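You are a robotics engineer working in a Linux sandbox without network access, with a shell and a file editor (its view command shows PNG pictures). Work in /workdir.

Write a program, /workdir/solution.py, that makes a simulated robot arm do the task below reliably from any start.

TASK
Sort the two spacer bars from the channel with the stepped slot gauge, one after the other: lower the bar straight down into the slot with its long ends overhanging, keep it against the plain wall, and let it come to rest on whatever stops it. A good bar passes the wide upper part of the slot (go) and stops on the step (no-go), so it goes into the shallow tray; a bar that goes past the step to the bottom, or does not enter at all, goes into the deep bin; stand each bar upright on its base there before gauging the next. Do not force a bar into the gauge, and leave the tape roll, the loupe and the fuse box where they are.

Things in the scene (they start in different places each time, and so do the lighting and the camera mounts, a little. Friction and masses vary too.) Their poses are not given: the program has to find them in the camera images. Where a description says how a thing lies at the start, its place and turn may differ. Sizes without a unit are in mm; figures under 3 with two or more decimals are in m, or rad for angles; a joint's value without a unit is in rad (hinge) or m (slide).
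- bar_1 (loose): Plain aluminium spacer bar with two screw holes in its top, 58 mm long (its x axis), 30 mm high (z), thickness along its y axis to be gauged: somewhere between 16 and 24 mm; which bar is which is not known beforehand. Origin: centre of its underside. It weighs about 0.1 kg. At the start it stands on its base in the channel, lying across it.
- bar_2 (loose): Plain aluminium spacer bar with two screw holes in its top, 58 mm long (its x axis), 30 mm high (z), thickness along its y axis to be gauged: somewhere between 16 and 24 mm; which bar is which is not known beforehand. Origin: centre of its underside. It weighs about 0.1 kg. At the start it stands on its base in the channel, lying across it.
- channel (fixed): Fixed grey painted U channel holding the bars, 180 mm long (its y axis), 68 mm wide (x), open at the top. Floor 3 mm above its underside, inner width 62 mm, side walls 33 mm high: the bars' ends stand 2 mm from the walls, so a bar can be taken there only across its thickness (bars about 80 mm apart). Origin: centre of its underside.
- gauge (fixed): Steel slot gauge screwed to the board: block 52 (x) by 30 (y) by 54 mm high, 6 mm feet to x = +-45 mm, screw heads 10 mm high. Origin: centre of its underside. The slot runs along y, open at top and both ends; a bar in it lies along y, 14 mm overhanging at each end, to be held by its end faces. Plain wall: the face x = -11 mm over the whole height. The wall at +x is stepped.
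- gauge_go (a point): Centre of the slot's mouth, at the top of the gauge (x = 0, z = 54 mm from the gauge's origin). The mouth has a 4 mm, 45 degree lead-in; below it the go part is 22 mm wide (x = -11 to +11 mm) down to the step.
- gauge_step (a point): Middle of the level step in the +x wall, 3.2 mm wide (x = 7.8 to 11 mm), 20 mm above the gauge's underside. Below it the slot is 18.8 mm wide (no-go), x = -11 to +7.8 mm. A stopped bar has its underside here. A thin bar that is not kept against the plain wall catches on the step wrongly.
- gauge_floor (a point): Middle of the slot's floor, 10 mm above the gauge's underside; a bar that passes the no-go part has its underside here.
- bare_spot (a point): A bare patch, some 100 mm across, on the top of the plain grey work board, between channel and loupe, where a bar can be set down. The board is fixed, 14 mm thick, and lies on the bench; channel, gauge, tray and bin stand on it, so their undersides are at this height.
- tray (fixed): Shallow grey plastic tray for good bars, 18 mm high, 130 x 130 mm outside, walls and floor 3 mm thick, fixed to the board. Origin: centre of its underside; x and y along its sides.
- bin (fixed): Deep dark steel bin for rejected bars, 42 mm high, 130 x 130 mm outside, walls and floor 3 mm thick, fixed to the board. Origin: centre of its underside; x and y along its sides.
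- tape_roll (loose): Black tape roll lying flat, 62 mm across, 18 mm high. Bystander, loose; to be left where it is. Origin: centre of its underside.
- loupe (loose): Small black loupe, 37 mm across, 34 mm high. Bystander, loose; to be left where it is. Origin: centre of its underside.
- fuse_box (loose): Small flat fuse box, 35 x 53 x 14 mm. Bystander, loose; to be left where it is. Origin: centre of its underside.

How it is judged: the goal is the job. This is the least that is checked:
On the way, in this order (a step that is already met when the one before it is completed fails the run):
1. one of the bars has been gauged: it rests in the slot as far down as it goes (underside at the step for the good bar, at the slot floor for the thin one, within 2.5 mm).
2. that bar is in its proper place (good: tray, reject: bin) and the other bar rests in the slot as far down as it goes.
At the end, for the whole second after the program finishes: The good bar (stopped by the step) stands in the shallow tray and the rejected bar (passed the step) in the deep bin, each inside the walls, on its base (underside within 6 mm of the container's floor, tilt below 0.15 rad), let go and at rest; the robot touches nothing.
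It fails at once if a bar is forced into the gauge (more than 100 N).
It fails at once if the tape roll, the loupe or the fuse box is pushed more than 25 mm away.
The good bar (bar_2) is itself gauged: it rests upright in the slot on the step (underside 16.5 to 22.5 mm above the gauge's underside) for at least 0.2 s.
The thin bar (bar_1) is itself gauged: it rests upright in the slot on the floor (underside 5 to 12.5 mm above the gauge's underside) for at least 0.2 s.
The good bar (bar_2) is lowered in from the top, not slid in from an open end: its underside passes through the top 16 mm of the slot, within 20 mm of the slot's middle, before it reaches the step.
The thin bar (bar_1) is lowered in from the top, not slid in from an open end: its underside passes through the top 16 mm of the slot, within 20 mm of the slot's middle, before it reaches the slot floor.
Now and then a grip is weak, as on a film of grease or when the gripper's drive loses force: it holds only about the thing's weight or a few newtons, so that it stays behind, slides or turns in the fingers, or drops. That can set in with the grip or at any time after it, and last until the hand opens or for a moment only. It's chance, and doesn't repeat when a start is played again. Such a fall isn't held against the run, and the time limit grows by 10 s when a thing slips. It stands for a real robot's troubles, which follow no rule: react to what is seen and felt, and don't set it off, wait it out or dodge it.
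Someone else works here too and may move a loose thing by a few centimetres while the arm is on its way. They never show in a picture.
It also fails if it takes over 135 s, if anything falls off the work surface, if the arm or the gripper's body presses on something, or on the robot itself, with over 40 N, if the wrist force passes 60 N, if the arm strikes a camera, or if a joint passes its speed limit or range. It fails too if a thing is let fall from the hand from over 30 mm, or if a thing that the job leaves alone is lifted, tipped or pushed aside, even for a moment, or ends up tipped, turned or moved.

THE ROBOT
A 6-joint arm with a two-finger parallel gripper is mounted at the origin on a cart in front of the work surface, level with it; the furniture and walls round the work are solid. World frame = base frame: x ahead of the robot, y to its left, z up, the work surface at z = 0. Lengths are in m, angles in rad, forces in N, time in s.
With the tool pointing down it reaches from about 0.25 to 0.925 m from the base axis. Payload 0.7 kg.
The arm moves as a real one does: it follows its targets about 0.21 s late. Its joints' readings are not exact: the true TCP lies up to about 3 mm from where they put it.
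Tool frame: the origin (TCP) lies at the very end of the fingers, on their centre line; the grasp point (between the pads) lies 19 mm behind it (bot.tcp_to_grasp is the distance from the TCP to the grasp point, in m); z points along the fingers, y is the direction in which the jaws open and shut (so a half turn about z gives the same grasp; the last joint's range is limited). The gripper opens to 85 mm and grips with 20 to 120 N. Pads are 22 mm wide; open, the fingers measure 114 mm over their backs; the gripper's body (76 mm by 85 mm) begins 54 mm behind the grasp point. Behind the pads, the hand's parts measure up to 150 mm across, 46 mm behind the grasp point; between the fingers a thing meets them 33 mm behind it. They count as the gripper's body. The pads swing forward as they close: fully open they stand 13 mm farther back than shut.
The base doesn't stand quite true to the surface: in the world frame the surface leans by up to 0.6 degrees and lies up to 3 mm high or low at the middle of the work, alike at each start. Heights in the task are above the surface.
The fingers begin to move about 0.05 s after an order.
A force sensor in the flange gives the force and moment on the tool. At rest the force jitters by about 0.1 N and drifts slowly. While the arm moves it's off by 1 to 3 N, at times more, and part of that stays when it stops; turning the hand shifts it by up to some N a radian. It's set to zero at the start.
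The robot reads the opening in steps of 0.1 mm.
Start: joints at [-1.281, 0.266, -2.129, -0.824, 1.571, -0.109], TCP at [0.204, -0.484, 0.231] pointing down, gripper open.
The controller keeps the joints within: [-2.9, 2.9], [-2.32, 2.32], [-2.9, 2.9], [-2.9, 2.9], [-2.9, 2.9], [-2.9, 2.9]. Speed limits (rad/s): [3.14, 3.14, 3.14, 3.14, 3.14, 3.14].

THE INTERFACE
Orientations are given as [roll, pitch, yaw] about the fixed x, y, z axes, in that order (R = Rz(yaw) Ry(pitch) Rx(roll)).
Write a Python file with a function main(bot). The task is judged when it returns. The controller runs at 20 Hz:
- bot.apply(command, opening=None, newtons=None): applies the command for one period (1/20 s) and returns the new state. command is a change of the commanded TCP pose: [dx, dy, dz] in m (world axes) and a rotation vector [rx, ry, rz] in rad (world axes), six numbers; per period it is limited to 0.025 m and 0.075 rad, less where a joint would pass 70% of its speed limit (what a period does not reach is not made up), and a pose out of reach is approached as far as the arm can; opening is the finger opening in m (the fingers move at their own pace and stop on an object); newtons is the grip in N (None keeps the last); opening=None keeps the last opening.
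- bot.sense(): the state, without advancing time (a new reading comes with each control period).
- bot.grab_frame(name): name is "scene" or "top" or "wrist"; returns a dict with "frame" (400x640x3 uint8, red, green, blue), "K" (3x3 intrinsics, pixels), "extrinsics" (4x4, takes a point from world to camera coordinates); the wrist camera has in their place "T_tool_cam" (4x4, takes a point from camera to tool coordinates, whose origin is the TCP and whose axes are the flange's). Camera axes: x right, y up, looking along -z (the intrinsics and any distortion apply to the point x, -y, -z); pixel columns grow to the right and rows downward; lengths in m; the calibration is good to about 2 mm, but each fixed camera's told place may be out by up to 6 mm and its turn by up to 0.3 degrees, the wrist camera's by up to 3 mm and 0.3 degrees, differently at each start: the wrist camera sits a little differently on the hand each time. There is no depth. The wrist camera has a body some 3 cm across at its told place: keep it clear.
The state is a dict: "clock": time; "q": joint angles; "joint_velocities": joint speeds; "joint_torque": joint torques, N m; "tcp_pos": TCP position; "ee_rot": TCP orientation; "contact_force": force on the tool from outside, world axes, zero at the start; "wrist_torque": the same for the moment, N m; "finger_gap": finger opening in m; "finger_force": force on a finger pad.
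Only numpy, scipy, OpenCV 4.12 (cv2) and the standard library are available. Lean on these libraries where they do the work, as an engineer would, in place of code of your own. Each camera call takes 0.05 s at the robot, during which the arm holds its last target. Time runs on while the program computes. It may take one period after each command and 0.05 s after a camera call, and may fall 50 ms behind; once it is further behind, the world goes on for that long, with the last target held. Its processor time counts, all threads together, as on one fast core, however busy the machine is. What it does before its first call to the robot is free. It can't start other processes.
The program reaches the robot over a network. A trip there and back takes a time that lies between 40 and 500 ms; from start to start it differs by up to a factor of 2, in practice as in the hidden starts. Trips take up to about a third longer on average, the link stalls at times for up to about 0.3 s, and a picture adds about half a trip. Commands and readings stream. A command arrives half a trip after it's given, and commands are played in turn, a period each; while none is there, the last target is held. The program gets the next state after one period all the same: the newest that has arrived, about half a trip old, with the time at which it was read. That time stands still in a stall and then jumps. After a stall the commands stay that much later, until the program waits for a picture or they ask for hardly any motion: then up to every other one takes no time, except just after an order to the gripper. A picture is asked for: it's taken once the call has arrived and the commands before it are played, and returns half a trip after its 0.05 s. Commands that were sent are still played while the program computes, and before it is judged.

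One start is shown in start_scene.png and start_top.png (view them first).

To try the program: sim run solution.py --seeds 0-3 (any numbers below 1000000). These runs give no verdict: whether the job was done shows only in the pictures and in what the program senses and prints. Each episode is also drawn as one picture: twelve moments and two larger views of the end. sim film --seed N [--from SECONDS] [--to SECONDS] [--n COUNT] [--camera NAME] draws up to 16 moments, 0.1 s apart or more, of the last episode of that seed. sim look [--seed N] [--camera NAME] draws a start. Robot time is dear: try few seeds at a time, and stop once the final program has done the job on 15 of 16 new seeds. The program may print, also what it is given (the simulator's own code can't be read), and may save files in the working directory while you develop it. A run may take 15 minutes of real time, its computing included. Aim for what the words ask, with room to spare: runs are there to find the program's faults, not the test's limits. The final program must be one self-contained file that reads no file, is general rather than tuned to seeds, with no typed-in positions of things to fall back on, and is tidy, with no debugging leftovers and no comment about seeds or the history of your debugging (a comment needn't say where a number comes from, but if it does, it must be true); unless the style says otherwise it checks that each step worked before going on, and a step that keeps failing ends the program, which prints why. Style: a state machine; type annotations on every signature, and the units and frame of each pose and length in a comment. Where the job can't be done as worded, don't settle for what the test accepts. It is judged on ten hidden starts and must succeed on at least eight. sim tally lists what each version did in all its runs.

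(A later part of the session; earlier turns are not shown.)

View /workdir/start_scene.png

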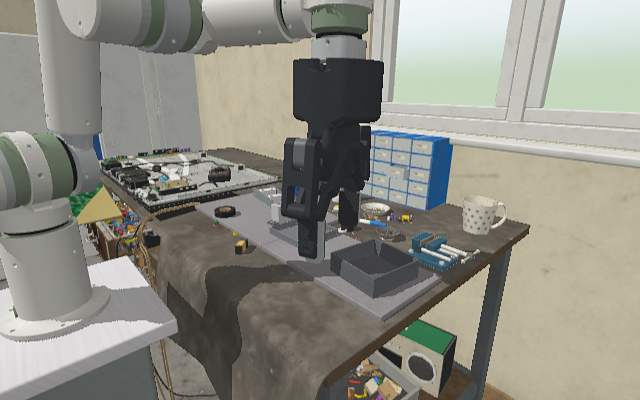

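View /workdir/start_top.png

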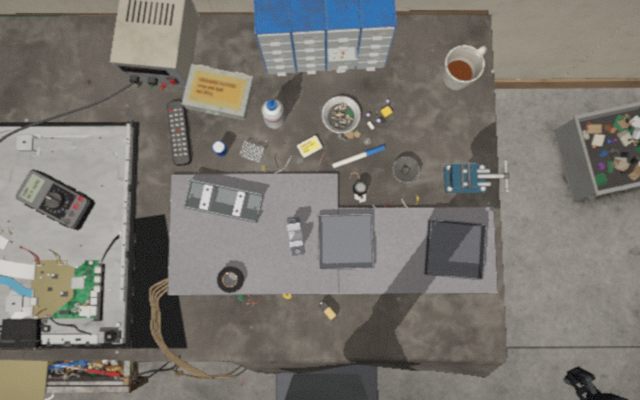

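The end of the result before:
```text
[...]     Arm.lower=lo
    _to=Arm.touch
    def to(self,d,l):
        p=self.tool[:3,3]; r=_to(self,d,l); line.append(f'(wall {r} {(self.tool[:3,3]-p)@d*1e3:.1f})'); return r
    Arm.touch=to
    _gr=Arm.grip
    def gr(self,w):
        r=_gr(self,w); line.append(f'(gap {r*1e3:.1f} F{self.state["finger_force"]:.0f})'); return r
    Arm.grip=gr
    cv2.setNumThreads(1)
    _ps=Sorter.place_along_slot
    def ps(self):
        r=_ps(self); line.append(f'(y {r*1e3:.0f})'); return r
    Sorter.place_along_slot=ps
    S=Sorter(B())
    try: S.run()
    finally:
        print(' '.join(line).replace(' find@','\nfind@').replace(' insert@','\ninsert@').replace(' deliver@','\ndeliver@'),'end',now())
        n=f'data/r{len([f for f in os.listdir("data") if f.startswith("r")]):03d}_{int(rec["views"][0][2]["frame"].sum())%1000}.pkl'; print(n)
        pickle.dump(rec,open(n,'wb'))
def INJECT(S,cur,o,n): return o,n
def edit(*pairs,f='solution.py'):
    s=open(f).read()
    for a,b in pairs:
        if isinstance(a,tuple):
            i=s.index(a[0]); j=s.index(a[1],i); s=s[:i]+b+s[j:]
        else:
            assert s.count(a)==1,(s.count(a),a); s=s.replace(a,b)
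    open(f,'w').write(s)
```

```bash
cd /workdir && sed -n 316,356p solution.py; sed -n 620,900p solution.py
```

```bash
cd /workdir && sed -n 900,1300p solution.py
```

```text
    cell = grid[1, 0, 0] - grid[0, 0, 0]
    points, directions = outline.samples(cell / 2, UP)
    plan = cv2.GaussianBlur(view.plan(grid, base + points[:, 2].mean()), (0, 0), 0.6)
    slope = (cv2.Sobel(plan, cv2.CV_32F, 0, 1) + 1j * cv2.Sobel(plan, cv2.CV_32F, 1, 0)) / 8
    doubled = (slope ** 2).sum(axis=2)  # squaring doubles the angle, so dark-light equals light-dark
    doubled = ndimage.gaussian_filter(doubled, 0.8)
    doubled /= np.abs(doubled) + 15  # a faint edge counts nearly as much as a hard one
    parts = [part.astype(np.float32) for part in (doubled.real, doubled.imag)]
    radius = int(np.linalg.norm(points[:, :2], axis=1).max() / cell) + 2
    scores = []
    for yaw in yaws:
        cells = (points[:, 0] + 1j * points[:, 1]) * np.exp(1j * yaw) / cell + radius * (1 + 1j)
        kernel = np.zeros((2 * radius + 1,) * 2, np.complex64)
        np.add.at(kernel, (np.rint(cells.real).astype(int), np.rint(cells.imag).astype(int)),
                  -((directions[:, 0] + 1j * directions[:, 1]) * np.exp(1j * yaw)) ** 2)
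        scores.append(sum(cv2.filter2D(part, -1, weights.copy(), borderType=cv2.BORDER_CONSTANT)
                          for part, weights in zip(parts, (kernel.real, kernel.imag))))
    return best_peaks(scores, grid, base, yaws, count, allowed)


def search_gauge(plan: Array, grid: Array, yaws: Array, allowed: Array) -> list[Pose]:
    """Likely poses (world) of the gauge in a plan: a light block between two dark feet, on the light board."""
    grey, cell = plan.mean(axis=2), grid[1, 0, 0] - grid[0, 0, 0]
    window = make_grid((-20 * cell, -20 * cell), (20.5 * cell, 20.5 * cell), cell)
    scores = []
    for yaw in yaws:
        def mean(x: float, y: float, half_x: float, half_y: float) -> Array:
            """Mean grey level in a rectangle (mm, gauge frame) for a gauge at each cell."""
            mask = footprint(window, level((0, 0, 0), yaw) @ pose((x * MM, y * MM, 0)), half_x * MM, half_y * MM)
            return cv2.filter2D(grey, -1, (mask / mask.sum()).astype(np.float32))

        block, contrasts = mean(0, 0, 25, 14), []
        for side in (-1, 1):
            beside = np.maximum(mean(37 * side, 25, 8, 5), mean(37 * side, -25, 8, 5))  # one may be in shadow
            contrasts.append(np.minimum.reduce([block, beside, mean(54 * side, 0, 5, 14)]) - mean(37 * side, 0, 8, 14))
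        scores.append(np.minimum(*contrasts))
    return best_peaks(scores, grid, BOARD_TOP, yaws, 10, allowed)


def search_tape(plan: Array, grid: Array, allowed: Array) -> Pose:
    """The pose (world) of the tape roll in a plan: a black ring with lighter board in and round it."""


# ---------------------------------------------------------------- the arm

def setback(opening: float) -> float:
    """How far (m) the fingertips stand behind the TCP at an opening (m)."""
    return 13 * MM * (opening / FULL_OPENING) ** 2.3


class Arm:
    """Smooth and guarded motions, the gripper and the cameras."""

    def __init__(self, bot: Any) -> None:
        self.bot = bot
        self.state = bot.sense()
        self.target = self.tool  # where the commands so far will bring the tool (world)
        self.opening = FULL_OPENING  # ordered finger opening (m)
        self.held_width: float | None = None  # finger gap (m) while a bar is held
        self.grip_faltered = False  # the pad force has sagged since the last picture
        self.force_zero = np.zeros(3)

    @property
    def tool(self) -> Pose:
        """The tool's last reported pose (world)."""
        return pose(self.state["tcp_pos"], Rotation.from_euler("xyz", self.state["ee_rot"]).as_rotvec())

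    @property
    def force(self) -> Array:
        """Force on the tool (N, world axes) since the last zeroing."""
        return np.asarray(self.state["contact_force"]) - self.force_zero

    def step(self, target: Pose) -> None:
        """Command a tool pose (world) for one period, and watch the grip."""
        self.state = self.bot.apply(difference(self.target, target), self.opening, GRIP_FORCE)
        self.target = target
        self.grip_faltered |= self.state["finger_force"] < 0.6 * GRIP_FORCE
        if self.held_width and self.state["finger_gap"] < self.held_width - 6 * MM:
            self.opening, self.held_width = self.held_width + RELEASE_PLAY, None
            raise BarLost("the bar slipped out of the fingers")

    def wait(self, seconds: float) -> None:
        """Hold the target."""
        for _ in range(round(seconds / PERIOD)):
            self.step(self.target)

    def move(self, *waypoints: Pose, guarded: bool = False) -> None:
        """Move through tool poses (world), rounding the corners; if guarded, back off from a bump."""
        speed = CARRY_SPEED if self.held_width else TRAVEL_SPEED
        rates, here = [], self.target
        for there in waypoints:
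            change = difference(here, there)
            seconds = max(np.linalg.norm(change[:3]) / speed, np.linalg.norm(change[3:]) / TURN_SPEED,
                          abs(change[2]) / CLIMB_SPEED)
            count = int(seconds / PERIOD) + 1
            rates += [change / count] * count
            here = there
        for rate in signal.convolve(rates, np.array([[1], [2], [3], [3], [2], [1]]) / 12):
            self.step(shifted(turned(self.target, rate[3:]), rate[:3]))
            if guarded and np.linalg.norm(self.force) > BUMP_FORCE:
                self.step(shifted(self.target, np.clip(self.tool[:3, 3] - self.target[:3, 3], -0.014, 0.014)))
                raise StepFailed("the hand met something on its way")
        self.step(here)

    def picture(self, settle: float = 0.35) -> View:
        """A wrist picture with the arm at rest."""
        self.wait(settle)
        for _ in range(4):
            shot = self.bot.grab_frame("wrist")
            self.state = self.bot.sense()
            if np.abs(self.state["joint_velocities"]).max() < 0.04:
                break
        return View(shot["frame"], shot["K"], self.tool @ shot["T_tool_cam"])

    def take_stock(self) -> None:
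        """At rest and touching nothing: zero the force and take up the servo's standing error."""
        self.force_zero = np.array(self.state["contact_force"])
        self.target = self.tool
        self.grip_faltered = False

    def wait_for_fingers(self, reached: Callable[[float], bool]) -> float:
        """Wait until the finger gap (m) is steady at a value that is accepted; return the gap."""
        gaps: dict[float, float] = {}
        for _ in range(round(2 / PERIOD)):
            self.step(self.target)
            gaps[self.state["clock"]] = self.state["finger_gap"]
            recent = list(gaps.values())[-3:]
            if len(recent) == 3 and np.ptp(recent) < 0.4 * MM and reached(recent[-1]):
                break
        return float(self.state["finger_gap"])

    def grip(self, width: float) -> float:
        """Close on something about width (m) wide and return the finger gap (m)."""
        before, self.opening = self.opening, 0.0
        gap = self.wait_for_fingers(lambda gap: gap < before - 2.5 * MM)
        if abs(gap - width) > 3 * MM:
            self.opening = before
            self.wait(0.4)
            raise StepFailed(f"the fingers closed to {gap / MM:.1f} mm instead of {width / MM:.1f} mm")
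        self.held_width = gap
        return gap

    def release(self) -> None:
        """Let go of the bar, opening only a little."""
        width, self.held_width = self.held_width, None
        self.opening = width + RELEASE_PLAY
        if self.wait_for_fingers(lambda gap: gap > width + RELEASE_PLAY / 2) < width + RELEASE_PLAY / 2:
            raise StepFailed("the fingers did not open")

    def lower(self, stops: Sequence[float], press: Array | None = None, end: float | None = None,
              speed: float = CLIMB_SPEED, zone: float = CREEP_ZONE) -> bool:
        """Go down until something stops the load (True) or the TCP is at height end (False).

        stops are the TCP heights (m) at which contact may come; the arm creeps within zone (m) of each, and
        elsewhere goes at speed (m/s). end (m) defaults to just below the last stop. press is a direction
        (world) in which to keep a light force meanwhile.
        """
        end = min(stops) - zone - OVERTRAVEL if end is None else end
        idle, rate = 0.0, 0.0
        while idle < 1.2:
            aim, seen = self.target[2, 3], self.state["tcp_pos"][2]
            early = zone + SLIDE * self.grip_faltered  # a bar that has slid down lands sooner
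            ahead = [stop + early for stop in stops if seen > stop - zone]
            expected = any(-zone < seen - stop < early + 3 * MM for stop in stops) or seen < min(stops)
            if self.force[2] > (TOUCH_FORCE + (press is not None) * 2 if expected else BUMP_FORCE):
                self.step(at_height(self.target, min(seen, aim + 0.02)))
                return True
            if seen < end + 0.7 * MM:
                break
            rate = min(speed, rate + 0.03, *(CREEP_SPEED + 6 * max(0, aim - top) for top in ahead))
            shift = -UP * np.clip(aim - end, 0, rate * PERIOD)
            if press is not None:
                shift += press * np.clip(WALL_FORCE + self.force @ press, -4, 3) * PRESS_GAIN * PERIOD
            idle += PERIOD * (aim <= end + 1e-6)
            self.step(shifted(self.target, shift))
        return False

    def touch(self, direction: Array, limit: float) -> bool:
        """Creep along a direction (world) for at most limit (m) until a light force answers."""
        start, origin = self.target, self.tool[:3, 3]
        for count in range(round((limit / CREEP_SPEED + 0.6) / PERIOD)):
            self.step(shifted(start, direction * min(limit, count * PERIOD * CREEP_SPEED)))
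            if -self.force @ direction > TOUCH_FORCE:
                self.step(shifted(start, direction * ((self.tool[:3, 3] - origin) @ direction + 0.4 * MM)))
                return True
        return False


# ---------------------------------------------------------------- planning grasps

@lru_cache
def hand_points(width: float, opening: float) -> Array:
    """Points (m, tool frame) of the fingers as they go between width and opening (m), and of the hand above."""
    half, tip = opening / MM / 2, -setback(width) / MM
    parts = [((-11, width / MM / 2, tip - 36), (11, half + 14.5, tip)),  # pad; corners in mm
             ((-19, half, tip - 50), (19, half + 22, tip - 38)), ((-19, 0, -90), (19, half + 36, -55)),  # links
             ((-39, 0, -130), (39, 43, -72)), ((64, 0, -135), (94, 35, -128))]  # body, camera
    points = np.vstack([np.mgrid[tuple(slice(a, b, 1j * (2 + (b - a) // 8)) for a, b in zip(*part))].reshape(3, -1).T
                        for part in parts])
    return np.vstack([points, points * (1, -1, 1)]) * MM


def clearance(layout: Layout, points: Array, others: Sequence[Sighting]) -> float:
    """Least distance (m) from world points to the things on the board, other bars and the clutter."""
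    solids = [(layout.channel, channel_model()), (layout.gauge, gauge_model()),
              (layout.tray, container_model(TRAY_HEIGHT)), (layout.bin, container_model(BIN_HEIGHT)),
              (layout.tape, tape_model())]
    solids += [(other.pose, bar_model(other.thickness)) for other in others]
    low_points = points[points[:, 2] < layout.gauge[2, 3] + CLUTTER_HEIGHT]  # the rest is above everything
    least = min(CLUTTER_MARGIN - layout.off_board_at(low_points[:, :2]).max(initial=0.0),
                points[:, 2].min() - layout.gauge[2, 3] + 7 * MM)  # the fingertips may come close to the board
    for where, model in solids:
        local = transform(np.linalg.inv(where), low_points)[:, None] / MM
        lows, highs = np.array(model.boxes).transpose(1, 0, 2)
        outside = np.maximum(lows - local, local - highs).max(axis=2)
        least = min(least, outside.min(initial=np.inf) * MM)
    return float(least)


def leans(tool: Pose) -> bool:
    """Whether a tool pose (world) is far from pointing straight down."""
    return bool(-tool[2, 2] < 0.93)


def comfortable(tool: Pose) -> bool:
    """Whether the arm can safely take a tool pose (world).

    The last joint must stay well inside its range, and the hand may lean far only sideways: leaning
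    towards the base swings the wrist down to the bench, and leaning away puts it among tall clutter.
    """
    outward = tool[:2, 3] / np.linalg.norm(tool[:2, 3])
    return bool(abs(heading(tool) - np.arctan2(outward[1], outward[0])) < np.radians(130)
                and abs(tool[:2, 2] @ outward) < np.sin(np.radians(25)) and -tool[2, 2] > np.cos(np.radians(62)))


@dataclass
class Grasp:
    """A way to take a bar."""
    tool: Pose  # world
    hold: Pose  # the bar in the tool frame, once the pads have squared it up
    axis: int  # the bar's axis that lies along the jaws
    width: float  # of the bar along that axis (m)
    opening: float  # of the fingers on the way in (m)


def list_grasps(bar: Sighting) -> Iterator[Grasp]:
    """Grasps on a bar, the most useful first: slanted ones that can right a fallen bar, then by the ends."""
    sizes, axes, middle = bar_sizes(bar.thickness), bar.pose[:3, :3].T, pose(UP * BAR_HEIGHT / 2)
    height = np.abs(axes[:, 2]) @ sizes
    tips = bar.centre + UP * (max(TIP_HEIGHT, height - 25 * MM) - height / 2)
    slanted = list(itertools.product(RIGHTING_SLANTS, (0, 1), [0.0])) if axes[2, 2] < 0.7 else []
    straight = list(itertools.product([0.0], range(3), (0.0, 6 * MM, -6 * MM)))
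    for slant, axis, sidestep in slanted + straight:
        if abs(axes[axis, 2]) > 0.5:
            continue
        yaw = half_turn_nearest(np.arctan2(axes[axis, 1], axes[axis, 0]) + np.pi / 2, 0.0)
        for play, turn in itertools.product(APPROACH_PLAYS, (yaw, yaw - np.copysign(np.pi, yaw))):
            tool = pointing_down(tips, turn) @ pose((sidestep, 0, 0), (0, slant, 0)) @ pose(UP * setback(sizes[axis]))
            jaws = tool[:3, 1]
            turns_it_up = slant * (np.cross(axes[2], UP) @ jaws) < 0.3  # when the hand swings to the other side
            if turns_it_up and comfortable(tool):
                squaring = np.cross(axes[axis], jaws * np.sign(axes[axis] @ jaws))
                hold = np.linalg.inv(tool) @ turned(bar.pose @ middle, squaring) @ np.linalg.inv(middle)
                yield Grasp(tool, hold, axis, sizes[axis], sizes[axis] + play)


def list_rests(spots: Array, yaw: float, hold: Pose, thickness: float, facing: float) -> Iterator[Pose]:
    """Poses (world) on the spots (m, world) to which the arm can bring a bar held at hold (tool frame).

    Upright comes first, then the first spot, then the bar's length most nearly along yaw (rad), then the
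    tool's heading nearest facing (rad).
    """
    quarter, grip = np.pi / 2, np.linalg.inv(hold)
    for turn in ((0, 0, 0), (quarter, 0, 0), (-quarter, 0, 0), (0, quarter, 0), (0, -quarter, 0), (np.pi, 0, 0)):
        height = np.abs(pose(rotvec=turn)[2, :3]) @ bar_sizes(thickness)
        posture = pose(UP * height / 2, turn) @ pose(-UP * BAR_HEIGHT / 2)
        for spot, extra in itertools.product(spots, np.radians([0, 30, -30, 60, -60, 90])):
            rests = [level(spot, yaw + extra + half) @ posture for half in (0, np.pi)]
            rests = [rest for rest in rests if comfortable(rest @ grip)]
            yield from sorted(rests, key=lambda rest: abs(heading(rest @ grip) - facing))


def choose_spots(layout: Layout) -> Array:
    """Points (m, world) of bare board for a bar, first the roomiest near the channel and the gauge."""
    grid = layout.grid
    things = (footprint(grid, layout.channel, 34 * MM, 90 * MM) | footprint(grid, layout.gauge, 45 * MM, 15 * MM)
              | footprint(grid, layout.tray, 65 * MM, 65 * MM) | footprint(grid, layout.bin, 65 * MM, 65 * MM))
    from_tape = np.linalg.norm(grid - layout.tape[:2, 3], axis=2)
    room = np.minimum.reduce([distance_to(things), distance_to(~layout.bare) + 25 * MM, from_tape - 50 * MM])
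    detour = sum(np.linalg.norm(grid - thing[:2, 3], axis=2) for thing in (layout.channel, layout.gauge))
    merit = np.minimum(np.minimum(room, from_tape - 80 * MM), 80 * MM) - 0.03 * detour
    merit[room < 45 * MM] = -np.inf
    spots = []
    while len(spots) < 16 and np.isfinite(merit.max()):
        spots.append(np.append(grid.reshape(-1, 2)[merit.argmax()], layout.gauge[2, 3]))
        merit[np.linalg.norm(grid - spots[-1][:2], axis=2) < 30 * MM] = -np.inf
    if not spots:
        raise StepFailed("there is no bare spot on the board")
    return np.array(spots)


# ---------------------------------------------------------------- the job

class State(Enum):
    SURVEY = auto()
    LOCATE_GAUGE = auto()
    NEXT_BAR = auto()
    FIND = auto()
    SEARCH = auto()
    TAKE = auto()
    PARK = auto()
    INSERT = auto()
    READ = auto()
    RETAKE = auto()
    DELIVER = auto()
    RECOVER = auto()
    DONE = auto()


# How often a state may be entered for one bar.
MAX_VISITS = {state: 4 for state in State} | {
    State.LOCATE_GAUGE: 6, State.FIND: 14, State.SEARCH: 6, State.TAKE: 9, State.PARK: 6, State.INSERT: 5, State.RECOVER: 7}
```

```text
    State.LOCATE_GAUGE: 6, State.FIND: 14, State.SEARCH: 6, State.TAKE: 9, State.PARK: 6, State.INSERT: 5, State.RECOVER: 7}


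class Sorter:
    """The state machine. Each state is the method of that name; it returns the next state."""

    layout: Layout
    spots: Array  # where a bar can be put down to change the grip (m, world)
    expected: Pose  # where the present bar should be (world)
    bar: Sighting  # the present bar as last seen
    hold: Pose  # the held bar's pose in the tool frame

    def __init__(self, bot: Any) -> None:
        self.arm = Arm(bot)
        shot = bot.grab_frame("top")
        self.overview = View(shot["frame"], shot["K"], np.linalg.inv(shot["extrinsics"]))  # with the arm out of the way
        self.not_gauge: list[Pose] = []  # places (world) that looked like the gauge from above but are not
        self.waiting: list[Sighting] = []  # other bars seen in the channel
        self.finished: list[Sighting] = []
        self.thickness: float | None = None  # of the present bar (m), once it has been between the fingers
        self.good: bool | None = None  # the gauge's verdict on the present bar
        self.visits: Counter[State] = Counter()

    def run(self) -> None:
        """Step through the states until the job is done or a step has been tried too often."""
        state, trouble = State.SURVEY, "the bar got no further"
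        while state is not State.DONE:
            self.visits[state] += 1
            if self.visits[state] > MAX_VISITS[state]:
                print(f"Stopped: {state.name} was tried too often; last trouble: {trouble}.")
                return
            try:
                state = getattr(self, state.name.lower())()
            except StepFailed as failure:
                trouble = str(failure)
                print(f"{state.name} failed: {trouble}.")
                if isinstance(failure, BarLost):
                    self.expected = at_height(self.arm.tool @ self.hold, self.board)
                state = State.SURVEY if state in (State.SURVEY, State.LOCATE_GAUGE) else State.RECOVER
        print("Both bars are gauged and sorted.")

    # -- what is where

    @property
    def board(self) -> float:
        """Height of the board's top (m, world)."""
        return float(self.layout.gauge[2, 3])

    @property
    def container(self) -> Pose:
        """Pose (world) of the container that the verdict calls for."""
        return self.layout.tray if self.good else self.layout.bin

    def in_channel(self, bar: Pose) -> bool:
        """Whether a bar's pose (world) is over the channel."""
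        return bool(footprint(bar[:2, 3], self.layout.channel, 31 * MM, 100 * MM))

    def in_slot(self, bar: Pose) -> bool:
        """Whether a bar's pose (world) is upright in the slot or on its mouth."""
        local = np.linalg.inv(self.layout.gauge) @ bar
        return bool(abs(local[1, 0]) > 0.97 and local[2, 2] > 0.9 and local[2, 3] > 5 * MM
                    and footprint(bar[:2, 3], self.layout.gauge, 7 * MM, 20 * MM))

    def in_container(self, bar: Pose) -> bool:
        """Whether a bar's pose (world) is upright on the floor of the container it was judged for."""
        return bool(self.good is not None and bar[2, 2] > 0.9 and bar[2, 3] < self.board + 14 * MM
                    and footprint(bar[:2, 3], self.container, 55 * MM, 55 * MM))

    def has_room(self, tool: Pose, width: float, opening: float) -> bool:
        """Whether the hand at a pose (world), its fingers going between width and opening (m), stays clear."""
        points = transform(tool, hand_points(width, opening))
        return clearance(self.layout, points, self.waiting + self.finished) > (7 if leans(tool) else 3.5) * MM

    def rests(self, hold: Pose, width: float) -> Iterator[Pose]:
        """Poses (world) in which there is room to leave a bar held at hold (tool frame) across width (m)."""
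        along_slot = yaw_of(self.layout.gauge) + np.pi / 2
        for rest in list_rests(self.spots, along_slot, hold, self.thickness, heading(self.arm.target)):
            if self.has_room(rest @ np.linalg.inv(hold), width, width + RELEASE_PLAY):
                yield rest

    def choose_grasp(self, bar: Sighting) -> Grasp | None:
        """The most useful grasp that there is room for; a slanted one only if the bar can then be turned up."""
        for grasp in list_grasps(bar):
            if self.has_room(grasp.tool, grasp.width, grasp.opening):
                if not leans(grasp.tool):
                    return grasp
                rest = next(self.rests(grasp.hold, grasp.width), None)
                if rest is not None and rest[2, 2] > bar.pose[2, 2] + 0.5:
                    return grasp
        return None

    def choose_rest(self) -> Pose:
        """A pose (world) on the board for the held bar, from which the next grasp takes it further."""
        for rest in self.rests(self.hold, self.arm.held_width):
            grasp = self.choose_grasp(Sighting(rest, self.thickness))
            if grasp and (grasp.axis == 0 if rest[2, 2] > 0.7 else leans(grasp.tool)):
                return rest
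        raise StepFailed("the hand has no room to put the bar down")

    def spot_bar(self, view: View, near: Array, reach: float) -> Sighting | None:
        """The present bar in a picture, within reach (m) of a point (m, world); None if it is not seen."""
        layout, known = self.layout, self.finished + (self.waiting if self.thickness else [])

        def unknown(bars: list[Sighting]) -> list[Sighting]:
            return [bar for bar in bars if all(apart(bar.pose, other.pose) > 12 * MM for other in known)]

        def unclaimed(grid: Array) -> Array:
            taken = [footprint(grid, other.pose, 34 * MM, 16 * MM) for other in known]
            taken += [footprint(grid, layout.gauge, 30 * MM, 12 * MM), footprint(grid, layout.tape, 25 * MM, 25 * MM)]
            return ~np.any(taken, axis=0) & (layout.off_board_at(grid) < 10 * MM)

        bars = unknown(find_upright_bars(view, near, reach, self.thickness))
        bars.sort(key=lambda bar: apart(bar.pose, self.expected))
        if not bars and self.thickness:
            bars = unknown(find_fallen_bars(view, np.append(near[:2], self.board), reach, self.thickness, unclaimed))
        if bars and not self.thickness:
            self.waiting = [bar for bar in bars[1:] if apart(bar.pose, bars[0].pose) > 12 * MM][:1]
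        return bars[0] if bars else None

    # -- motions shared by the states

    def rise(self, height: float) -> None:
        """Go straight up until the TCP is at height (m, world), if it is not near there already."""
        if self.arm.target[2, 3] < height - 12 * MM:
            self.arm.move(at_height(self.arm.target, height))

    def travel(self, goal: Pose) -> None:
        """Go to a tool pose (world), making big turns upright and by the front, within the joints' range."""
        here = self.arm.target
        turn = heading(goal) - heading(here)
        midway = pointing_down((here[:3, 3] + goal[:3, 3]) / 2, heading(here) + turn / 2)
        big_turn = abs(turn) > (0.3 if leans(here) or leans(goal) else 0.75 * np.pi)
        self.arm.move(*([midway, goal] if big_turn else [goal]))

    def look_at(self, point: Array, yaw: float, back: float, height: float) -> View:
        """A picture with the TCP at height (m) over the board and back (m) short of a point (m, world)."""
        self.rise(self.board + height)
        self.arm.opening = FULL_OPENING
        self.travel(at_height(pointing_down(point, yaw) @ pose((-back, 0, 0)), self.board + height))
        view = self.arm.picture()
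        self.arm.take_stock()
        return view

    def tool_for(self, bar: Pose) -> Pose:
        """The tool pose (world) that puts the held bar at a pose (world)."""
        return bar @ np.linalg.inv(self.hold)

    def facing_front(self, bars: Sequence[Pose]) -> Pose:
        """Of several poses (world) for the held bar, the one that needs the least heading of the tool."""
        return min(bars, key=lambda bar: abs(heading(self.tool_for(bar))))

    def carry_over(self, goal: Pose, surface: float) -> View:
        """Carry the bar to above a pose (world) on a surface (height, m) and see how it lies in the hand."""
        above = shifted(self.tool_for(goal), UP * (self.board + CARRY_HEIGHT - surface))
        self.rise(above[2, 3])
        self.travel(above)
        view = self.arm.picture()
        self.arm.take_stock()
        self.arm.wait(PERIOD)
        hold = find_in_hand(view, self.arm.target, self.hold, self.thickness)
        if hold is None:
            print("The bar is felt in the hand but not seen there.")
        else:
            self.hold = hold
        return view

    def put_down(self, goal: Pose) -> None:
        """Lower the bar to a pose (world) on a surface until the surface is felt, and let go."""
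        tool = self.tool_for(goal)
        self.travel(at_height(tool, self.arm.target[2, 3]))
        self.expected = goal
        zone = CREEP_ZONE + BOARD_LEAN * apart(goal, self.layout.gauge)
        stop = tool[2, 3]
        if not self.arm.lower([stop], end=stop - zone - SLIDE, zone=zone):
            print("The surface was not felt; the bar may have slid up in the fingers.")
        elif self.arm.target[2, 3] > stop + zone + 1.5 * SLIDE:
            raise StepFailed("the bar met something above the surface")
        self.arm.release()

    def can_leave(self, bar: Pose) -> bool:
        """Whether the hand can bring the held bar to a pose (world) and open there."""
        tool, width = self.tool_for(bar), self.arm.held_width
        return comfortable(tool) and self.has_room(tool, width, width + RELEASE_PLAY)

    # -- states

    def survey(self) -> State:
        """Find the fixed things roughly in the top camera's picture."""
        self.layout = survey_board(self.overview, self.not_gauge)
        return State.LOCATE_GAUGE

    def locate_gauge(self) -> State:
        """Fit the gauge, looking at both walls of the slot to tell the stepped one from the plain one."""
        layout, model = self.layout, gauge_model()
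        yaw = half_turn_nearest(yaw_of(layout.gauge), 0.0)
        near_side = transform(level(layout.gauge[:3, 3], yaw), np.array([-40 * MM, 0, 0]))
        side_view = self.look_at(near_side, yaw - np.pi / 2, 35 * MM, 90 * MM)
        guess = search_near(side_view, model, level(layout.gauge[:3, 3], yaw), 30 * MM, 0.7)
        from_side, rating = refine(side_view, model, guess, FLAT_AND_HEIGHT)  # this view gives the height best
        if rating < GAUGE_RATING:
            self.not_gauge.append(layout.gauge)
            raise StepFailed("the gauge is not where the top camera put it")
        if abs(half_turn_nearest(yaw_of(from_side), 0.0) - yaw) > 0.25:
            layout.gauge = level(layout.gauge[:3, 3], yaw_of(from_side))  # the view was askew: look again
            return State.LOCATE_GAUGE
        views = [self.look_at(from_side[:3, 3], yaw_of(from_side), back, 90 * MM) for back in (55 * MM, -5 * MM)]
        fits = [refine(view, model, search_near(view, model, from_side, 12 * MM, 0.06), FLAT) for view in views]
        half_turn = level((0, 0, 0), np.pi)
        if step_contrast(views[1], fits[1][0] @ half_turn) > step_contrast(side_view, from_side):
            fits = [refine(view, model, fit[0] @ half_turn, FLAT) for view, fit in zip(views, fits)]
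        (first, rating), (second, _) = sorted(fits, key=lambda fit: -fit[1])
        change = difference(first, second) / 2
        agree = np.linalg.norm(change[:3]) < 2.5 * MM and abs(change[5]) < 0.012
        gauge = shifted(turned(first, change[3:]), change[:3]) if agree else first
        if rating < GAUGE_RATING:
            raise StepFailed("the gauge is not seen clearly from above")
        layout.correct(gauge)
        if apart(layout.bin, gauge) < 170 * MM:  # near enough to be in the fingers' way
            layout.bin, _ = fit_container(views[0], BIN_HEIGHT, layout.bin)
        self.spots = choose_spots(layout)
        return State.NEXT_BAR

    def next_bar(self) -> State:
        """Start on the next bar in the channel."""
        if len(self.finished) == BAR_COUNT:
            return State.DONE
        self.visits.clear()
        self.thickness = self.good = None
        places = [self.layout.channel @ pose((0, y * MM, CHANNEL_FLOOR)) for y in (-40, 40)]
        nearer = min(places, key=lambda place: apart(place, pose(self.spots[0])))
        self.expected, self.waiting = self.waiting[0].pose if self.waiting else nearer, []
        return State.FIND

    def find(self) -> State:
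        """Look closely at the place where the bar should be, and decide what it needs."""
        lying = abs(self.expected[2, 2]) < 0.7
        if lying:  # face the side that may have the holes
            yaw = np.arctan2(self.expected[1, 2], self.expected[0, 2])
        else:  # hold the jaws as they will grip
            yaw = yaw_of(self.expected) + (0 if self.in_channel(self.expected) else np.pi / 2)
        middle = transform(self.expected, UP * BAR_HEIGHT / 2)
        support = GAUGE_TOP if apart(self.expected, self.layout.gauge) < 80 * MM else middle[2] - self.board - 15 * MM
        height = max(CRUISE_HEIGHT, support + BAR_HEIGHT + 25 * MM)  # clear of a bar standing on that support
        view = self.look_at(middle, half_turn_nearest(yaw, 0.0), 0.0 if lying else 25 * MM, height)
        bar = self.spot_bar(view, self.expected[:3, 3], (65 if self.thickness else 120) * MM)
        if bar is None:
            return State.SEARCH
        sight = view.eye - bar.centre
        poor_view = (np.linalg.norm((bar.centre - middle)[:2]) > 25 * MM
                     or abs(bar.pose[:3, 2] @ sight) < 0.22 * np.linalg.norm(sight))
        self.bar, self.expected = bar, bar.pose
        if self.in_container(bar.pose):
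            self.finished.append(bar)
            return State.NEXT_BAR
        if poor_view:
            return State.FIND
        return State.READ if self.good is None and self.thickness and self.in_slot(bar.pose) else State.TAKE

    def search(self) -> State:
        """Look for the bar from higher up: round its expected place first, then round the places it visits."""
        layout = self.layout
        places = [self.expected, self.expected, layout.gauge, pose(self.spots[0]), layout.channel, self.container]
        tries = self.visits[State.SEARCH] - 1
        place = np.append(places[tries][:2, 3], self.board)
        view = self.look_at(place, -1.0 * (tries % 2), 40 * MM, 150 * MM)
        bar = self.spot_bar(view, place, 120 * MM)
        if bar is None:
            return State.SEARCH
        self.expected = bar.pose
        return State.FIND

    def take(self) -> State:
        """Grip the bar by the most useful grasp that there is room for."""
        arm, bar = self.arm, self.bar
        grasp = self.choose_grasp(bar)
        if grasp is None and self.in_slot(bar.pose):  # no other grasp will do there, so try the narrowest
            grasp = min((grasp for grasp in list_grasps(bar) if grasp.axis == 0), key=lambda grasp: grasp.opening)
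        if grasp is None:
            raise StepFailed("there is no room to grip the bar")
        self.rise(self.board + CRUISE_HEIGHT)
        arm.opening = grasp.opening
        self.travel(at_height(grasp.tool, arm.target[2, 3]))
        arm.move(grasp.tool, guarded=True)
        arm.wait(0.1)
        self.hold = grasp.hold
        gap = arm.grip(grasp.width)
        self.thickness = gap + PAD_GIVE if grasp.axis == 1 else bar.thickness
        if grasp.axis != 0 or bar.pose[2, 2] < 0.7:
            return State.PARK
        return State.INSERT if self.good is None else State.DELIVER

    def park(self) -> State:
        """Stand the bar on the bare spot, so that it can be taken afresh by its ends."""
        rest = self.choose_rest()
        self.carry_over(rest, self.board)
        self.put_down(rest if self.can_leave(rest) else self.choose_rest())
        return State.FIND

    def insert(self) -> State:
        """Lower the bar into the slot, along the plain wall, onto whatever stops it, and let go."""
        arm, gauge = self.arm, self.layout.gauge
        to_wall = -gauge[:3, 0]
        x = -max(0.0, (GO_WIDTH - self.thickness) / 2 - 1.2 * MM)
        y = self.place_along_slot()
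        start = self.facing_front([gauge @ level((x, y, 0), turn) for turn in (np.pi / 2, -np.pi / 2)])
        self.carry_over(start, self.board)
        if -self.hold[2, 2] < np.cos(np.radians(8)) or self.hold[2, 3] > 15 * MM:
            raise StepFailed("the bar has moved in the fingers")
        tool = self.tool_for(start)
        base = tool[2, 3]  # TCP height that would put the bar's underside level with the gauge's
        arm.move(at_height(tool, base + GAUGE_TOP + 5 * MM))
        if self.enter_slot(base, to_wall):
            if not arm.touch(to_wall, 4 * MM):
                print("The plain wall was not felt.")
            arm.lower([base + GAUGE_STEP, base + GAUGE_FLOOR], press=to_wall, speed=SLOT_SPEED)
        self.expected = arm.tool @ self.hold
        arm.release()
        return State.READ

    def place_along_slot(self) -> float:
        """Where along the slot (m, gauge y) the bar goes: the middle, unless a neighbour crowds the fingers."""
        layout, points = self.layout, hand_points(BAR_LENGTH, BAR_LENGTH + RELEASE_PLAY)

        def merit(y: float) -> float:
            tips = layout.gauge @ pointing_down((0, y, GAUGE_FLOOR + TIP_HEIGHT), 0.0)
            room = clearance(layout, transform(tips @ pose(UP * setback(BAR_LENGTH)), points), [])
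            return min(room, 9 * MM) - 0.1 * abs(y)
        return max(np.arange(-8, 8.1, 2) * MM, key=merit)

    def enter_slot(self, base: float, across: Array) -> bool:
        """Ease the bar past the lead-in; False if it is too thick. base (m) as in insert; across: world."""
        arm = self.arm
        for _ in range(5):
            if not arm.lower([base + GAUGE_MOUTH], end=base + GAUGE_MOUTH - 10 * MM, speed=SLOT_SPEED):
                return True
            if self.thickness > GO_WIDTH:
                return False
            give = across * np.copysign(0.6 * MM, arm.force @ across)
            arm.move(shifted(arm.target, give + UP * MM))
            arm.wait(0.5)
        raise StepFailed("the bar catches in the slot's mouth")

    def read(self) -> State:
        """See how deep the bar has come to rest; believe it only if its thickness could put it there."""
        bar = self.spot_bar(self.arm.picture(), self.expected[:3, 3], 25 * MM)
        if bar is None or not self.in_slot(bar.pose):
            raise StepFailed("the bar is not seen in the slot")
        self.bar, self.expected = bar, bar.pose
        depth = bar.pose[2, 3] - self.board
        for height, thinnest, thickest, name in (
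                (GAUGE_FLOOR, 0, NO_GO_WIDTH, "passed the step"), (GAUGE_STEP, NO_GO_WIDTH, GO_WIDTH, "is on the step"),
                (GAUGE_MOUTH, GO_WIDTH, np.inf, "does not enter")):
            if abs(depth - height) < 4 * MM and thinnest - 0.6 * MM < bar.thickness < thickest + 0.6 * MM:
                self.good = height == GAUGE_STEP
                print(f"The bar ({bar.thickness / MM:.1f} mm) {name}: {'good' if self.good else 'reject'}.")
                break
        else:
            print(f"The bar ({bar.thickness / MM:.1f} mm) is caught {depth / MM:.1f} mm up; gauging it again.")
        hold = np.linalg.inv(self.arm.tool) @ bar.pose
        return State.RETAKE if abs(hold[0, 3]) < 6 * MM and 0 < hold[2, 3] < 15 * MM else State.TAKE

    def retake(self) -> State:
        """Close the fingers again; they are still round the ends of the bar in the slot."""
        self.hold = np.linalg.inv(self.arm.tool) @ self.bar.pose
        self.arm.grip(BAR_LENGTH)
        return State.INSERT if self.good is None else State.DELIVER

    def place_in_container(self) -> Pose:
        """The pose (world) for the held bar in its container, beside any bar that is there already."""
        goal = self.facing_front([self.container @ level(UP * CONTAINER_FLOOR, turn * np.pi / 2) for turn in range(4)])
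        places = [goal @ pose((0, y * MM, 0)) for y in (0, 36, -36)]
        return next((place for place in places if all(apart(place, bar.pose) > 30 * MM for bar in self.finished)), goal)

    def deliver(self) -> State:
        """Carry the bar over its container, fit the container from there, and stand the bar in it."""
        layout = self.layout
        view = self.carry_over(self.place_in_container(), self.board + CONTAINER_FLOOR)
        underside = np.array(list(itertools.product((-0.5, 0.5), (-0.5, 0.5), [0]))) * bar_sizes(self.thickness)
        view.last_row = view.project(transform(self.arm.target @ self.hold, underside))[:, 1].min() - 4
        where, rating = fit_container(view, TRAY_HEIGHT if self.good else BIN_HEIGHT, self.container)
        if rating < CONTAINER_RATING:
            raise StepFailed("the container is not where the top camera put it")
        layout.tray, layout.bin = (where, layout.bin) if self.good else (layout.tray, where)
        goal = self.place_in_container()
        if not self.can_leave(goal):
            raise StepFailed("the bar has turned too far in the fingers")
        self.put_down(goal)
        return State.FIND

    def recover(self) -> State:
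        """After a failure, park a bar that is still held, or else find the bar again."""
        return State.PARK if self.arm.held_width else State.FIND


def main(bot: Any) -> None:
    """Do the job."""
    cv2.setNumThreads(1)
    Sorter(bot).run()
```

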